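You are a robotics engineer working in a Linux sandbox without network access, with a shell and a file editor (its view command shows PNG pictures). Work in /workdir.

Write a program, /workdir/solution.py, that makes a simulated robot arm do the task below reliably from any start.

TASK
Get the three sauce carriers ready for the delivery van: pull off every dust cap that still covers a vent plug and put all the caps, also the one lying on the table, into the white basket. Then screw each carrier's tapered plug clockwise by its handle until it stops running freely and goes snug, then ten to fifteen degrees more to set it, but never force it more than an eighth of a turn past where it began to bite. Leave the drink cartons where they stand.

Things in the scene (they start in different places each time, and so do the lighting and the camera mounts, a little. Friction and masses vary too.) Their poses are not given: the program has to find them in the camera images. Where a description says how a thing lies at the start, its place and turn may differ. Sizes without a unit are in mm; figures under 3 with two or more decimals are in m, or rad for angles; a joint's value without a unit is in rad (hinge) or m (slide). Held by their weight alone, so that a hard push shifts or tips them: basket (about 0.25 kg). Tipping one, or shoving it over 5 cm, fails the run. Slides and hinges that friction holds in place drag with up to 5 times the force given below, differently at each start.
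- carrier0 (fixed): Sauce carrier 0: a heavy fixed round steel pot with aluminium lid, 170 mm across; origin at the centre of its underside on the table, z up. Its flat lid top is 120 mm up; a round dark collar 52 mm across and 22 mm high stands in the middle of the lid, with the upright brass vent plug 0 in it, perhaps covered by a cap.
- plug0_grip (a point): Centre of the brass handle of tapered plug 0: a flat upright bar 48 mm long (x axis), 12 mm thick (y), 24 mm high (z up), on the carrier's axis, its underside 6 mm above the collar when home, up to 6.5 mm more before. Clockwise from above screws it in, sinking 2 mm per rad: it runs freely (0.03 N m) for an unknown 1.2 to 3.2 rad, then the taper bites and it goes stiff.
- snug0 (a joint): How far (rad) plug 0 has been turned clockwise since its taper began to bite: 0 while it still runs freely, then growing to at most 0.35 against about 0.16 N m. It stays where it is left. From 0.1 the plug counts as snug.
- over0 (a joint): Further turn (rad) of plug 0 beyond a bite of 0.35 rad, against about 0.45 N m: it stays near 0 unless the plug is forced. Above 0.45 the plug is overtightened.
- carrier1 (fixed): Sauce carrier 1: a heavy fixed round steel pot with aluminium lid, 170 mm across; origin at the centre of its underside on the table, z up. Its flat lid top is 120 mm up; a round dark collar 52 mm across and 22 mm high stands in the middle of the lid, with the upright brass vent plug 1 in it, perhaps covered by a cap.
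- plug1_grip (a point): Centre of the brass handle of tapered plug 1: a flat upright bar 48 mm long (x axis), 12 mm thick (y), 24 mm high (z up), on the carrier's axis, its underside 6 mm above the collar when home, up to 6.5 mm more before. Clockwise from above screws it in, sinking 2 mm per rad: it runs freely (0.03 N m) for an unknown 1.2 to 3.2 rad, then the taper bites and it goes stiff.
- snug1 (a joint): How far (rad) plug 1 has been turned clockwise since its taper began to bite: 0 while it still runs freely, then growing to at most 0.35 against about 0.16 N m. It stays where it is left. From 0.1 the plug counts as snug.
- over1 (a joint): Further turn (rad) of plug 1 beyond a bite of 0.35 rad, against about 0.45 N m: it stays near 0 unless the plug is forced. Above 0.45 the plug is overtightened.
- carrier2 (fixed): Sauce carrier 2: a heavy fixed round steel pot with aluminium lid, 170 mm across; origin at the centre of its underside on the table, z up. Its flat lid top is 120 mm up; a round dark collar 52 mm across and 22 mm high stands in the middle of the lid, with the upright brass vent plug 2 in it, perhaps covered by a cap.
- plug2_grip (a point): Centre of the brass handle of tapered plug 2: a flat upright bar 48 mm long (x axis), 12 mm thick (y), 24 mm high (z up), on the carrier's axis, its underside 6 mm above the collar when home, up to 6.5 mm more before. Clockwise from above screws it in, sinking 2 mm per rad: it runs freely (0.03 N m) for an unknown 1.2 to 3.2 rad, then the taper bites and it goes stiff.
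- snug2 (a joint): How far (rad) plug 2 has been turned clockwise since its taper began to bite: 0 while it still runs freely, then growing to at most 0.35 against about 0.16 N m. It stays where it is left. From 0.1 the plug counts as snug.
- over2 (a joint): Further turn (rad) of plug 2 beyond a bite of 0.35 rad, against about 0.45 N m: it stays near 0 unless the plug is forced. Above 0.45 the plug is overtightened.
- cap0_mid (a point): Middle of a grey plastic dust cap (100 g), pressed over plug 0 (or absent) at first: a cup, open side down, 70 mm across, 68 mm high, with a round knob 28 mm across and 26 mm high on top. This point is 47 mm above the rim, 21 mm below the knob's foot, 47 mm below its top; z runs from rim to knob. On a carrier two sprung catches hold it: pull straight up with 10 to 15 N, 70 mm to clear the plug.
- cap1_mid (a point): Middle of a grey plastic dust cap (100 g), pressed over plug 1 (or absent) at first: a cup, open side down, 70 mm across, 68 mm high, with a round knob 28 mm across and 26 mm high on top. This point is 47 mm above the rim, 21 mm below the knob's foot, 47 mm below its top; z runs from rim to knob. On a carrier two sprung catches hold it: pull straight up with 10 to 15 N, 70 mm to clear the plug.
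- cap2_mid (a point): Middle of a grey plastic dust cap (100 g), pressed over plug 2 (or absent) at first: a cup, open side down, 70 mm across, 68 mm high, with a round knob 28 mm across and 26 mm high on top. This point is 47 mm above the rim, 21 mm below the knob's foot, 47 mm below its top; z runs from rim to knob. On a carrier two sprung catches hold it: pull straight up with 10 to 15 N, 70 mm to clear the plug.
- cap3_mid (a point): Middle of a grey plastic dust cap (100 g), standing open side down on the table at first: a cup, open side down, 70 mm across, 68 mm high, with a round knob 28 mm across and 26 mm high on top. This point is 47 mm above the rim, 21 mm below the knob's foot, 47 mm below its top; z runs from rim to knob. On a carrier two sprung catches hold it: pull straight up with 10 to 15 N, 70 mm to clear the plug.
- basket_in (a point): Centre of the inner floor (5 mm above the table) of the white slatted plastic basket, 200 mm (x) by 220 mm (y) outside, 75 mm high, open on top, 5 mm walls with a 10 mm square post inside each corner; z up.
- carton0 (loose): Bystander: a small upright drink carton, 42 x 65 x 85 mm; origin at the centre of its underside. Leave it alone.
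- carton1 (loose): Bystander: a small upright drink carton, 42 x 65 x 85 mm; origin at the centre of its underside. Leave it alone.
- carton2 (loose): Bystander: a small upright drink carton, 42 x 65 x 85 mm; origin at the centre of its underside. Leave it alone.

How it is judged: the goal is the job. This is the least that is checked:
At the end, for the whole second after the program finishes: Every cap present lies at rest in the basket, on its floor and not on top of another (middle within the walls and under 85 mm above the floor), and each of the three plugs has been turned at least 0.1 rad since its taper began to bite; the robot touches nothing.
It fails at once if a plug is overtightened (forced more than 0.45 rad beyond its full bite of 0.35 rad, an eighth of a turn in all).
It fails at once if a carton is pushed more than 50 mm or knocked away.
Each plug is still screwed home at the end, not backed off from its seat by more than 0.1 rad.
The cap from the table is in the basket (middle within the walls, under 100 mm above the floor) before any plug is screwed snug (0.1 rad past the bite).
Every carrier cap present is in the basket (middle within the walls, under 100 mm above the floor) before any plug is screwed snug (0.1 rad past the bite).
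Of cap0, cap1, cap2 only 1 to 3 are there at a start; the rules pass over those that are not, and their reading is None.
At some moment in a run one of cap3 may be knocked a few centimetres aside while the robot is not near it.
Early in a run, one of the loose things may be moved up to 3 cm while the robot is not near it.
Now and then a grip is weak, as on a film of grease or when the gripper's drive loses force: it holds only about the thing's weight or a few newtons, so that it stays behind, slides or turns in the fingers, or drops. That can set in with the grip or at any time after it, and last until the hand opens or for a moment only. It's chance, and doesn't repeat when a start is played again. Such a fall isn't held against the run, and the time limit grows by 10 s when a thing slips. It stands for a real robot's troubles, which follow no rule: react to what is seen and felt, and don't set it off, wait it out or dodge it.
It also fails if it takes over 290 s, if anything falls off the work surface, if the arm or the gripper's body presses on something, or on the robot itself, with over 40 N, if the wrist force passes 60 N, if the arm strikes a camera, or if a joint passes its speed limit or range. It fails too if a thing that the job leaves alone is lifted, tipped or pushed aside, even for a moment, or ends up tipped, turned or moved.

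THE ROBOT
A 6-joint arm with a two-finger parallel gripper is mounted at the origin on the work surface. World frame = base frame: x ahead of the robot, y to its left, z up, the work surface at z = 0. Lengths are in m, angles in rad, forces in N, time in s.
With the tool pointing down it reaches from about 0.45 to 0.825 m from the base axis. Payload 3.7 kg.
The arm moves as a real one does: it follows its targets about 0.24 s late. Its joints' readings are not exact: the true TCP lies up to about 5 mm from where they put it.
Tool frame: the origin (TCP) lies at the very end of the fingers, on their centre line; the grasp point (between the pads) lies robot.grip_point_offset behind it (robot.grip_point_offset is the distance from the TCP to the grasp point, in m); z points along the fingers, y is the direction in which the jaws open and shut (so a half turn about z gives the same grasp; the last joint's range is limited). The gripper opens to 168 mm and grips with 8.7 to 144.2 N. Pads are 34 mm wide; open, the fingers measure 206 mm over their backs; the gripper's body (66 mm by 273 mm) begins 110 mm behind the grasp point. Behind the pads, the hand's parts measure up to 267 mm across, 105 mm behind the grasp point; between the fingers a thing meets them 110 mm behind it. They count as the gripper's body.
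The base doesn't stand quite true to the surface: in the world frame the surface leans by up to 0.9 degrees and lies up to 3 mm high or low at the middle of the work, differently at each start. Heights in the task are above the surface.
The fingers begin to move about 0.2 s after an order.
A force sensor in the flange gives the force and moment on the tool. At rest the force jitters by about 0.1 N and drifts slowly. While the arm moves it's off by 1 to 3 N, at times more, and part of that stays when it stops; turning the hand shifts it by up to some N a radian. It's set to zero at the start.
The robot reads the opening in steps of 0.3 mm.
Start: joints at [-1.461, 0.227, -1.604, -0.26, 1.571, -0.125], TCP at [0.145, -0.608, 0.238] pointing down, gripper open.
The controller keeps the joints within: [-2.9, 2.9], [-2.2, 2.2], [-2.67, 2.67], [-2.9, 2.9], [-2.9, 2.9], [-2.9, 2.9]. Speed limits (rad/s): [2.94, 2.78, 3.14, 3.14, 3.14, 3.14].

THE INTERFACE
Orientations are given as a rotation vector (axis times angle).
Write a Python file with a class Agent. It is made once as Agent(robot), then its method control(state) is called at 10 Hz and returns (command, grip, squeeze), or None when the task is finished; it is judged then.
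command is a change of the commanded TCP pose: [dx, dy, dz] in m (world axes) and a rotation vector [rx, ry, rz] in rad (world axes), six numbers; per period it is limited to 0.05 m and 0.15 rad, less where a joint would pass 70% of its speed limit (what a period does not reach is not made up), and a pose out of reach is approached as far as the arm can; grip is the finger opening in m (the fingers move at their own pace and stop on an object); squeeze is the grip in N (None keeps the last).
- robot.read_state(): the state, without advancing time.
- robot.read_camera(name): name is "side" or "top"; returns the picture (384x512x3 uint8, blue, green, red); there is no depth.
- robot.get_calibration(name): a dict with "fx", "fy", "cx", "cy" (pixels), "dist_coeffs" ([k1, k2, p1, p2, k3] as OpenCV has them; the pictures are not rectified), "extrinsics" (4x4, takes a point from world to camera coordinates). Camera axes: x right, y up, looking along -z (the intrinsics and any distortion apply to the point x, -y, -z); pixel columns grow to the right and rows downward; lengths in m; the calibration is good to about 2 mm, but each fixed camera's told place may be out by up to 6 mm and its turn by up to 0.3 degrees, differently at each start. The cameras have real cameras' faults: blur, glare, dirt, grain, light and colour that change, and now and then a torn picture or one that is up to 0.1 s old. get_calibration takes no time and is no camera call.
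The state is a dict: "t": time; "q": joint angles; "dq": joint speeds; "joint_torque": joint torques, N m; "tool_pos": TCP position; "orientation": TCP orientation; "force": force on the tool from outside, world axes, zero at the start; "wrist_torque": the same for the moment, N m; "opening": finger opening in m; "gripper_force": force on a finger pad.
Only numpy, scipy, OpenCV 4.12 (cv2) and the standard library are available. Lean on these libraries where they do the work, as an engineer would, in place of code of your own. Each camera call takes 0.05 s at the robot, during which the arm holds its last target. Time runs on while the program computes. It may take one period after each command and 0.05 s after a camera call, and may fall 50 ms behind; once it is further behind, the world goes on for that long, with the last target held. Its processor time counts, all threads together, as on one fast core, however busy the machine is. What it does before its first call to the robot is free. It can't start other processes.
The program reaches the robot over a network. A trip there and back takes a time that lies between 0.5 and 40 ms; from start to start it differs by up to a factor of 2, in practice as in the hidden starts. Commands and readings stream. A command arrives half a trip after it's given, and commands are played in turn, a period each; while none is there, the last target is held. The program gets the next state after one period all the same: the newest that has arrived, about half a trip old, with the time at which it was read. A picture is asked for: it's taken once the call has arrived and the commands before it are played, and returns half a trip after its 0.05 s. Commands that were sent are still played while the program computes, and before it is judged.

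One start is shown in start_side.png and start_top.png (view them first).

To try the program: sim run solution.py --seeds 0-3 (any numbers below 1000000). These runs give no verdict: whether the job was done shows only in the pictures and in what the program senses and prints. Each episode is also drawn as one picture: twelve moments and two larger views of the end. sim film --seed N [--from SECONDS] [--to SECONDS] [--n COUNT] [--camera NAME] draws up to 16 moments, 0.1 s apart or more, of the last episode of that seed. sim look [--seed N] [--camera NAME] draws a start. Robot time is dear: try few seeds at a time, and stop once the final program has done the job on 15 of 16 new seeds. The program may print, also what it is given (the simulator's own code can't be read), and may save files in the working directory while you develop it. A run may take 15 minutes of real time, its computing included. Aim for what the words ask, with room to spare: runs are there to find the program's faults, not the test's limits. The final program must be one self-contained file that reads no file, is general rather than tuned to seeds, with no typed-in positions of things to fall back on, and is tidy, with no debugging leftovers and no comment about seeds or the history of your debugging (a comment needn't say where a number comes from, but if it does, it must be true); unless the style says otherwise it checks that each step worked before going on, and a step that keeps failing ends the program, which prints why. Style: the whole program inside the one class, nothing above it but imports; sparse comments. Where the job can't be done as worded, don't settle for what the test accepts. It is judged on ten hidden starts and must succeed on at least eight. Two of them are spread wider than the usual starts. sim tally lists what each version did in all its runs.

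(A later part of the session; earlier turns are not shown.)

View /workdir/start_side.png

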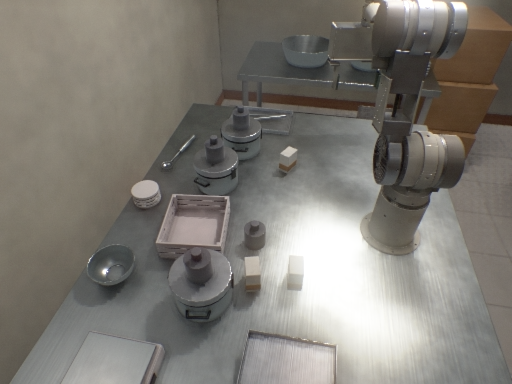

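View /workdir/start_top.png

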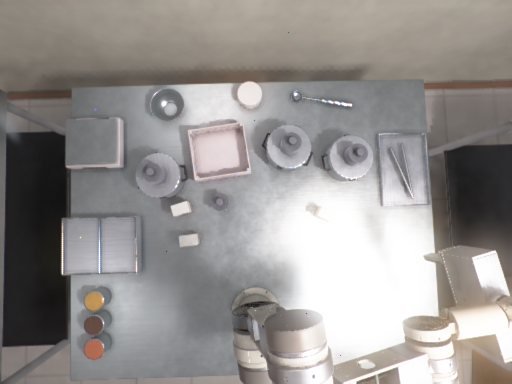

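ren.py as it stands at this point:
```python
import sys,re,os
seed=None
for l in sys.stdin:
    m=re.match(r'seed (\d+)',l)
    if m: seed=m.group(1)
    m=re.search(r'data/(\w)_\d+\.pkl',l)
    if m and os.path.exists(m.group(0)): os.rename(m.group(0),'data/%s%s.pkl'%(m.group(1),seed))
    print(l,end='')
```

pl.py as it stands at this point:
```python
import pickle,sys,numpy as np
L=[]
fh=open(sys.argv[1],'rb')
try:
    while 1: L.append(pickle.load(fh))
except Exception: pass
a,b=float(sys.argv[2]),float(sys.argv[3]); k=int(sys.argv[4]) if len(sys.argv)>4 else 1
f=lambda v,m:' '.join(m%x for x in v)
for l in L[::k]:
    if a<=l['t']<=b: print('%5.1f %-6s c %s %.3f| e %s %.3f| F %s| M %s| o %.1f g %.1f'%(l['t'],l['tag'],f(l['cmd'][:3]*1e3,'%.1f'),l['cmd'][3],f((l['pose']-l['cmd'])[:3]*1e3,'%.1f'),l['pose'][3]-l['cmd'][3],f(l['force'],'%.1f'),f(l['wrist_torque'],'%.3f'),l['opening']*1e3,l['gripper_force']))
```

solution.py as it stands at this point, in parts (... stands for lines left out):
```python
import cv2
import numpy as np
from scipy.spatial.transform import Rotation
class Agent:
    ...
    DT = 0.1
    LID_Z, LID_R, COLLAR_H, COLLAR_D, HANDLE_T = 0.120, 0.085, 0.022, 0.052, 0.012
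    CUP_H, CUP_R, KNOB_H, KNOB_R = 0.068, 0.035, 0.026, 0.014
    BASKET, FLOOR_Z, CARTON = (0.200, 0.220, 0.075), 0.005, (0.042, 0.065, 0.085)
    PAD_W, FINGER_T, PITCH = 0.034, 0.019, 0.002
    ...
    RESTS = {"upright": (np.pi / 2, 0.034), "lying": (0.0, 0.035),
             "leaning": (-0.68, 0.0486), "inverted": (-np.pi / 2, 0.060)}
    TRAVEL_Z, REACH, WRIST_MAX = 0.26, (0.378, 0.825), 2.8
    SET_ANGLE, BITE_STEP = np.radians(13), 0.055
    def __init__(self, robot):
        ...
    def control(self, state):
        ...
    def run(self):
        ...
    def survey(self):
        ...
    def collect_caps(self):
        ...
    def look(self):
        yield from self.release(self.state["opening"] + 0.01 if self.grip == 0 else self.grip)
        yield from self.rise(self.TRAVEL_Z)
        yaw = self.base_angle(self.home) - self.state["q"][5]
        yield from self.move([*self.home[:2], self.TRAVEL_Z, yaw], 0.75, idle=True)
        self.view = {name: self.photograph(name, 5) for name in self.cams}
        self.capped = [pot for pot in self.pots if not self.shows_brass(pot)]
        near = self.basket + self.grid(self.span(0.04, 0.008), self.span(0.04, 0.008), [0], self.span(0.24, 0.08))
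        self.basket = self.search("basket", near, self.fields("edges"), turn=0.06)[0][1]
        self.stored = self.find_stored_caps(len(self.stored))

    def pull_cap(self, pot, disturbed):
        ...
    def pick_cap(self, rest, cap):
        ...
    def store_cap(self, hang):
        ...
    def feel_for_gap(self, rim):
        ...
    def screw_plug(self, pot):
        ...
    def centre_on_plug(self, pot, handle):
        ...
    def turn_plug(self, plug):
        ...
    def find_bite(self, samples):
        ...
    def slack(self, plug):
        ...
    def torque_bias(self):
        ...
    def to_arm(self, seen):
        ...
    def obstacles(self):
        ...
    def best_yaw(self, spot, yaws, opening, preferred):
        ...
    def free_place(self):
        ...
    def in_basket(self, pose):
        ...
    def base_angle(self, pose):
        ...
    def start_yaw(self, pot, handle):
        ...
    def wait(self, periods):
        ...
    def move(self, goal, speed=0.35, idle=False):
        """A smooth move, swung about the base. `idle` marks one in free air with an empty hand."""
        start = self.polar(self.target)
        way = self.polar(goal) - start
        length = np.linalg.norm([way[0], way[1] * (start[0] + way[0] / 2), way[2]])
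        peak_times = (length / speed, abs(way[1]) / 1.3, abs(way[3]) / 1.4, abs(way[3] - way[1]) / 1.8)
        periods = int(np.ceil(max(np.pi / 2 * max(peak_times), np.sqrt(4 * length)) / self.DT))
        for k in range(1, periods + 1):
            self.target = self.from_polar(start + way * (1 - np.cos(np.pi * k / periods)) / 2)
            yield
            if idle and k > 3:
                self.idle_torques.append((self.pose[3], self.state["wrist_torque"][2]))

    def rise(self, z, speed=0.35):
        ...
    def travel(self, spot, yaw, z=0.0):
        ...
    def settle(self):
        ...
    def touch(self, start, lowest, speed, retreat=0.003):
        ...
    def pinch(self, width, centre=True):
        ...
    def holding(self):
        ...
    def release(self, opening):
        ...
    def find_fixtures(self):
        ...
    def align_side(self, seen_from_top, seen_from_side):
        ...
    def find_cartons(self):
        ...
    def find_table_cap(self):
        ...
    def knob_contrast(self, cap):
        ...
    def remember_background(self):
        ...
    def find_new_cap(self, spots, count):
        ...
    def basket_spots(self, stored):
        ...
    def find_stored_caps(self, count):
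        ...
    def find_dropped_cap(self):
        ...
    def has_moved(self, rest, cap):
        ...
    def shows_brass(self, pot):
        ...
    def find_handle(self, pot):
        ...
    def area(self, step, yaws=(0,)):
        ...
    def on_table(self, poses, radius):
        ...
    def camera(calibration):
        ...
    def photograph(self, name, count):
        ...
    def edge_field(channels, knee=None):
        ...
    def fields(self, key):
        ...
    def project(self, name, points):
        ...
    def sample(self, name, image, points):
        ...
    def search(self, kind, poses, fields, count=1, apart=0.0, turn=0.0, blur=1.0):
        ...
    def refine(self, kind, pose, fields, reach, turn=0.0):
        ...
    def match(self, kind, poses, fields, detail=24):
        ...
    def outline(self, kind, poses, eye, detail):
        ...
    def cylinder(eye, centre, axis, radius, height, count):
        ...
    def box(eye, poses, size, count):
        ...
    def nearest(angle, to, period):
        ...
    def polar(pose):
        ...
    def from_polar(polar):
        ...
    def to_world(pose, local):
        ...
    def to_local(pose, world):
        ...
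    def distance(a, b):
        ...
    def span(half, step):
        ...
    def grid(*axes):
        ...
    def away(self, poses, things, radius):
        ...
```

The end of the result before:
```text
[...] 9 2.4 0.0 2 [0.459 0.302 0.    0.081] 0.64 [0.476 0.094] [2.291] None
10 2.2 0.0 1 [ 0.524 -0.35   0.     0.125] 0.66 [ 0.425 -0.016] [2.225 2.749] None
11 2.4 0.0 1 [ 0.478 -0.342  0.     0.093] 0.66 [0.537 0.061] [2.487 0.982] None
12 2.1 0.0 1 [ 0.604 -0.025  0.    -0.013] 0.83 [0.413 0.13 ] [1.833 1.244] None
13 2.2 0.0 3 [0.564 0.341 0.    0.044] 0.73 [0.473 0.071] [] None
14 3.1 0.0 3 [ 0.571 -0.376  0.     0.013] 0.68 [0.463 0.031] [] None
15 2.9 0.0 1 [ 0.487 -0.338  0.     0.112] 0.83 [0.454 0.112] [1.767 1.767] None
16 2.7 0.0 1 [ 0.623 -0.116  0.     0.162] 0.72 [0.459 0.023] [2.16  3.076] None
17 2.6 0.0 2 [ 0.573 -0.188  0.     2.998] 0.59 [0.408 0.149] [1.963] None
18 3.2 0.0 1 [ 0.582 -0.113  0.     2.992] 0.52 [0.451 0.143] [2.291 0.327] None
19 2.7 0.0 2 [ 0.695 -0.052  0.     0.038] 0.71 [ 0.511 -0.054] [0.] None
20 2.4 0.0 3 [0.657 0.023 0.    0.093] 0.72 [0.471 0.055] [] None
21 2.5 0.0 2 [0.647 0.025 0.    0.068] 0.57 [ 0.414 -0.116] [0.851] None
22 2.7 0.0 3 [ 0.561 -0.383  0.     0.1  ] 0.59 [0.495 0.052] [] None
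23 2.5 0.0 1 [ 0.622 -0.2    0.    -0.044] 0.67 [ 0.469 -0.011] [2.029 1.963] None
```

```bash
cd /workdir; cat > ld.py <<'E'
import pickle,numpy as np
def load(n):
    L=[];fh=open(n if '/' in str(n) else 'data/r%s.pkl'%n,'rb')
    try:
        while 1: L.append(pickle.load(fh))
    except Exception: pass
    return L
E
cat > pl.py <<'E'
import sys,numpy as np
from ld import load
L=[l for l in load(sys.argv[1]) if 'cmd' in l]; a,b=float(sys.argv[2]),float(sys.argv[3]); k=int(sys.argv[4]) if len(sys.argv)>4 else 1
f=lambda v,m:' '.join(m%x for x in v)
for l in L[::k]:
    if a<=l['t']<=b: print('%5.1f %-22s p %s %.3f| e %s| F %s| Mz %.3f| o %.1f g %.1f'%(l['t'],l['tag'][-22:],f(l['pose'][:3]*1e3,'%.1f'),l['pose'][3],f((l['pose']-l['cmd'])[:3]*1e3,'%.1f'),f(l['force'],'%.1f'),l['wrist_torque'][2],l['opening']*1e3,l['gripper_force']))
E
cat > tq.py <<'E'
import sys,cv2,numpy as np
from ld import load
T=[]
for s in sys.argv[1:]:
    P=[l for l in load(s) if 'plug' in l and l['outcome']=='set']
    for l in P+[None]*(3-len(P)):
        im=np.full((190,560,3),255,np.uint8)
        X=lambda a:int(10+a*140); Y=lambda t:int(170-t*200)
        for t in np.arange(0,.85,.1): cv2.line(im,(0,Y(t)),(560,Y(t)),(220,220,220))
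        if l:
            p=l['plug']; S=np.array(p['samples'])
            for a,t in S: cv2.circle(im,(X(a),Y(t)),2,(200,0,0),-1)
            for d in(0,.35): cv2.line(im,(X(p['bite']+d),0),(X(p['bite']+d),190),(0,0,255))
            cv2.putText(im,'%s bite %.2f'%(s,p['bite']),(5,15),0,.5,(0,0,0))
        T.append(im)
cv2.imwrite('pics/tq.png',np.vstack([np.hstack(T[i:i+3]) for i in range(0,len(T),3)]))
E
time sim run dev.py --seeds 0-1 | python3 ren.py; python3 tq.py 0 1
```

View /workdir/pics/tq.png

```text
seed 0: ran (8.47 s, 1.48 s of it while the program computed)
  peaks (forces smoothed over 0.04 s; joint_speed as a share of its limit): {'wrist_N': 2.71, 'joint_speed': 0.26}
  printed:
    data/r_1799217604361217.pkl
    0 table cap 0.54 [ 0.538 -0.009]
    Stopped: the arm did not reach its goal
    landmarks [] side [-8.4 11.1]
seed 1: ran (8.19 s, 1.33 s of it while the program computed)
  peaks (forces smoothed over 0.04 s; joint_speed as a share of its limit): {'wrist_N': 2.8, 'joint_speed': 0.26}
  printed:
    data/r_1799217604253628.pkl
    0 table cap 0.66 [ 0.458 -0.087]
    Stopped: the arm did not reach its goal
    landmarks [] side [ 1.3 -0.4]
seed 0 drawn, picture: /workdir/pics/film_30_0.png
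seed 1 drawn, picture: /workdir/pics/film_30_1.png
2 run

real	0m41.294s
user	0m0.073s
sys	0m0.060s
```

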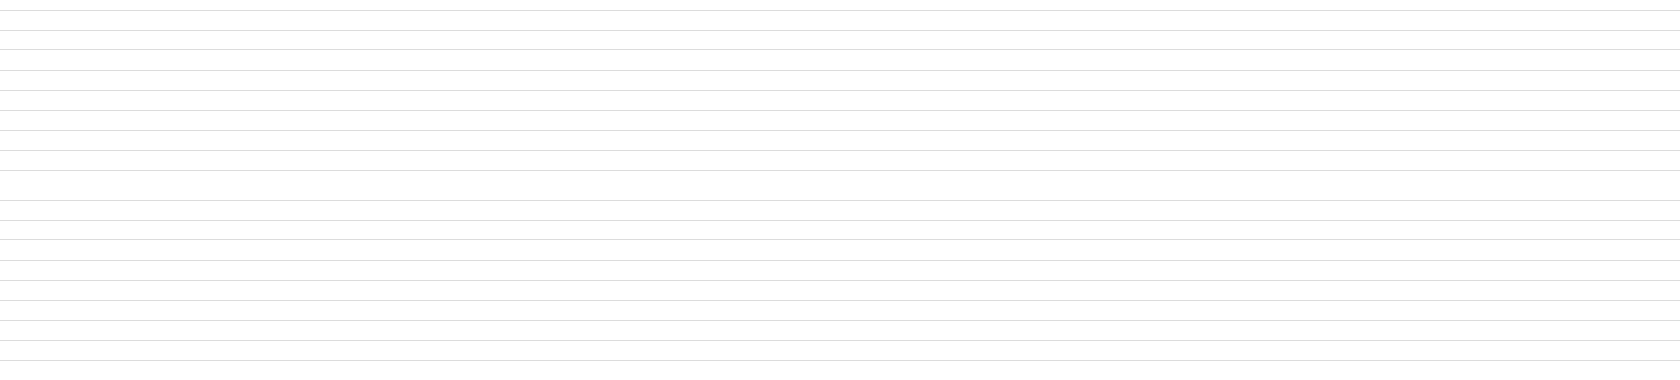

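```bash
cd /workdir; python3 pl.py 0 0 9 1 | cut -c1-100
```

```text
  0.1 l_cap/travel/rise/move p 145.4 -607.4 238.0 -1.336| e -0.0 -0.0 -5.5| F -0.0 -0.0 0.0| Mz 0.00
  2.8 l_cap/travel/rise/move p 145.4 -607.4 238.0 -1.336| e 0.0 -0.0 -16.5| F 0.1 -0.1 -0.1| Mz -0.0
  2.9 l_cap/travel/rise/move p 145.4 -607.2 238.2 -1.336| e -0.0 0.2 -21.8| F 0.6 0.0 -1.1| Mz -0.00
  3.0 pull_cap/travel/move   p 145.3 -607.0 241.6 -1.336| e -5.7 -0.5 -18.4| F 0.0 -0.2 -1.5| Mz -0.
  3.1 pull_cap/travel/move   p 145.4 -607.7 249.2 -1.336| e -22.3 -4.3 -10.8| F -0.1 -0.1 -1.1| Mz -
  3.2 pull_cap/travel/move   p 145.8 -608.4 256.2 -1.335| e -49.0 -11.0 -3.8| F -0.9 -0.7 1.2| Mz 0.
  3.3 pull_cap/travel/move   p 149.7 -607.7 259.3 -1.327| e -81.5 -20.4 -0.7| F -1.9 -0.9 -0.7| Mz -
  3.4 pull_cap/travel/move   p 161.3 -605.3 260.6 -1.303| e -113.7 -33.4 0.6| F -3.3 -0.7 0.2| Mz -0
  3.5 pull_cap/travel/move   p 182.4 -600.9 260.9 -1.261| e -141.8 -50.7 0.9| F -2.2 -0.4 -0.9| Mz -
  3.6 pull_cap/travel/move   p 212.3 -593.4 260.9 -1.200| e -163.8 -71.9 0.9| F -3.7 -1.3 -1.5| Mz -
  3.7 pull_cap/travel/move   p 249.9 -581.7 261.0 -1.122| e -178.2 -95.8 1.0| F -4.1 -1.2 -0.0| Mz -
  3.8 pull_cap/travel/move   p 292.2 -565.2 260.9 -1.028| e -185.4 -120.9 0.9| F -1.5 -1.1 -0.0| Mz 
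  3.9 pull_cap/travel/move   p 335.6 -544.1 260.7 -0.921| e -186.5 -145.5 0.7| F -3.3 -0.7 -0.7| Mz 
  4.0 pull_cap/travel/move   p 377.9 -518.7 260.6 -0.807| e -182.5 -167.6 0.6| F -3.2 -0.3 -0.1| Mz 
  4.1 pull_cap/travel/move   p 417.9 -489.2 260.5 -0.688| e -173.6 -184.7 0.5| F -3.1 -3.2 -0.6| Mz 
  4.2 pull_cap/travel/move   p 455.0 -455.9 260.4 -0.569| e -160.3 -194.1 0.4| F -3.2 -3.2 0.4| Mz 0
  4.3 pull_cap/travel/move   p 489.0 -419.3 260.4 -0.454| e -143.5 -193.7 0.4| F -5.3 -1.9 -0.4| Mz 
  4.4 pull_cap/travel/move   p 519.5 -379.9 260.5 -0.345| e -124.4 -181.8 0.5| F -5.2 -2.3 -0.3| Mz 
  4.5 pull_cap/travel/move   p 545.5 -338.8 260.3 -0.247| e -104.7 -157.9 0.3| F -3.8 -0.6 -0.8| Mz 
  4.6 pull_cap/travel/move   p 566.3 -300.3 260.5 -0.162| e -85.9 -125.3 0.5| F -3.5 -2.0 -0.3| Mz 0
  4.7 pull_cap/travel/settle p 581.4 -267.9 260.6 -0.094| e -70.9 -92.9 0.6| F -4.9 -0.8 -0.5| Mz 0.
  4.8 pull_cap/travel/settle p 591.0 -244.3 260.6 -0.046| e -61.3 -69.3 0.6| F -4.9 -0.7 -0.9| Mz 0.
  4.9 pull_cap/travel/settle p 596.0 -230.7 260.6 -0.019| e -56.3 -55.7 0.6| F -5.2 -0.7 -0.2| Mz 0.
  5.0 pull_cap/travel/settle p 597.7 -225.7 260.5 -0.009| e -54.6 -50.8 0.5| F -6.2 -2.4 -0.3| Mz 0.
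  5.1 pull_cap/travel/settle p 598.0 -224.5 260.5 -0.006| e -54.3 -49.5 0.5| F -6.8 -3.4 -0.3| Mz 0.
  5.2 pull_cap/travel/settle p 598.2 -223.9 260.5 -0.004| e -54.1 -48.9 0.5| F -6.4 -3.6 0.1| Mz 0.0
  5.3 pull_cap/travel/settle p 598.4 -223.3 260.5 -0.003| e -53.9 -48.3 0.5| F -6.2 -3.3 -0.7| Mz 0.
  5.4 pull_cap/travel/settle p 598.6 -222.6 260.5 -0.002| e -53.7 -47.6 0.5| F -6.4 -3.5 -0.2| Mz 0.
  5.5 pull_cap/travel/settle p 598.8 -222.2 260.5 -0.001| e -53.5 -47.2 0.5| F -6.3 -3.8 -0.2| Mz 0.
  5.6 pull_cap/travel/settle p 598.9 -221.9 260.5 -0.000| e -53.4 -47.0 0.5| F -6.4 -3.2 -0.2| Mz 0.
  5.7 pull_cap/travel/settle p 598.9 -221.8 260.5 -0.000| e -53.4 -46.8 0.5| F -6.2 -3.6 -0.2| Mz 0.
  5.8 pull_cap/travel/settle p 598.9 -221.7 260.5 -0.000| e -53.4 -46.8 0.5| F -6.3 -3.5 -0.4| Mz 0.
  5.9 pull_cap/travel/settle p 598.9 -221.7 260.5 -0.000| e -53.4 -46.7 0.5| F -6.1 -3.4 -0.3| Mz 0.
  6.0 pull_cap/travel/settle p 598.9 -221.7 260.5 -0.000| e -53.3 -46.7 0.5| F -6.2 -3.4 -0.3| Mz 0.
  6.1 pull_cap/travel/settle p 599.0 -221.7 260.5 -0.000| e -53.3 -46.7 0.5| F -6.2 -3.4 -0.3| Mz 0.
  6.2 release                p 599.0 -221.7 260.5 -0.000| e -53.3 -46.7 0.5| F -6.3 -3.4 -0.6| Mz 0.
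  6.3 release                p 599.0 -221.7 260.5 -0.000| e -53.3 -46.7 0.5| F -6.2 -3.7 -0.3| Mz 0.
  6.4 release                p 599.0 -221.7 260.5 -0.000| e -53.3 -46.7 0.5| F -6.3 -3.5 -0.6| Mz 0.
  6.5 release                p 599.0 -221.7 260.5 -0.000| e -53.3 -46.7 0.5| F -6.3 -3.4 -0.5| Mz 0.
  6.6 wait                   p 599.0 -221.7 260.5 -0.000| e -53.3 -46.7 0.5| F -6.4 -3.4 -0.3| Mz 0.
  6.7 wait                   p 599.0 -221.7 260.5 0.000| e -53.3 -46.7 0.5| F -6.0 -3.5 -0.3| Mz 0.0
  6.8 wait                   p 598.9 -221.7 260.5 -0.000| e -53.4 -46.7 0.5| F -6.2 -3.3 -0.3| Mz 0.
  6.9 wait                   p 598.9 -221.7 260.5 0.000| e -53.4 -46.7 0.5| F -6.3 -3.2 -0.6| Mz 0.0
  7.0 wait                   p 598.9 -221.7 260.5 -0.000| e -53.4 -46.7 0.5| F -6.2 -3.3 -0.6| Mz 0.
  7.1                        p 598.9 -221.7 260.5 0.000| e -53.4 -46.7 0.5| F -6.4 -3.6 -0.5| Mz 0.0
```

```bash
cd /workdir; python3 - <<'E'
s=open('solution.py').read()
a=s.index("        peak_times = "); b=s.index("            yield\n            if idle")
s=s[:a]+'''        cruise = max(length / speed, abs(way[1]) / 1.2, abs(way[3]) / 1.4, abs(way[3] - way[1]) / 1.8)
        ramp = max(1, round(min(0.6, np.sqrt(length / 0.8 + abs(way[3]) / 10)) / self.DT))
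        pace = np.convolve(np.ones(max(ramp, int(np.ceil(cruise / self.DT)))), np.ones(ramp))
        for k, share in enumerate(np.cumsum(pace) / pace.sum()):
            self.target = self.from_polar(start + way * share)
'''+s[b:]
s=s.replace("way[1] * (start[0] + way[0] / 2)","way[1] * max(start[0], start[0] + way[0])").replace("0.75, idle","0.48, idle").replace("0.7, idle","0.48, idle")
open('solution.py','w').write(s)
E
cat solution.py devtail.py > dev.py; echo "    SET_ANGLE = 0.5" >> dev.py
time sim run dev.py --seeds 0-1 | python3 ren.py; python3 tq.py 0 1
```

View /workdir/pics/tq.png

```text
seed 0: ran (157.57 s, 3.38 s of it while the program computed)
  peaks (forces smoothed over 0.04 s; joint_speed as a share of its limit): {'wrist_N': 38.34, 'joint_speed': 0.42}
  printed:
    data/r_1799217660063839.pkl
    0 table cap 0.54 [ 0.539 -0.009]
    57 table cap 0.56 [ 0.551 -0.057]
    83 stored [('upr', [-46, -60]), ('upr', [47, -58]), ('upr', [-52, 53])]
    Plug bit after 1.32 rad and was set by 28.3 degrees.
    Plug bit after 2.06 rad and was set by 28.4 degrees.
    Stopped: a plug's collar could not be found by touch
    landmarks [([0.66, -0.18], [-2.9, -0.4, 4.6]), ([0.49, -0.34], [-2.1, -1.1, 2.9]), ([0.49, -0.34], [-3.3, -3.1, 3.7]), ([0.66, -0.18], [-1.7, 0.3, 5.4])] side [-8.4 11.1]
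seed 1: ran (170.52 s, 3.71 s of it while the program computed)
  peaks (forces smoothed over 0.04 s; joint_speed as a share of its limit): {'wrist_N': 45.26, 'joint_speed': 0.42}
  printed:
    data/r_1799217660072285.pkl
    0 table cap 0.65 [ 0.458 -0.087]
    A cap was missed or slipped; looking again.
    70 table cap 0.67 [ 0.429 -0.12 ]
    92 stored [('upr', [-45, -51]), ('upr', [46, -45]), ('upr', [46, 60])]
    Plug bit after 1.60 rad and was set by 28.5 degrees.
    Plug bit after 1.74 rad and was set by 28.5 degrees.
    Stopped: a plug's collar could not be found by touch
    landmarks [([0.67, -0.17], [8.7, -5.9, 1.3]), ([0.71, 0.09], [9.0, -6.3, -0.1]), ([0.67, -0.17], [8.1, -10.2, 1.2]), ([0.71, 0.09], [9.1, -6.9, 0.7])] side [ 1.3 -0.4]
seed 0 drawn, picture: /workdir/pics/film_32_0.png
seed 1 drawn, picture: /workdir/pics/film_32_1.png
2 run

real	4m36.528s
user	0m0.067s
sys	0m0.034s
```

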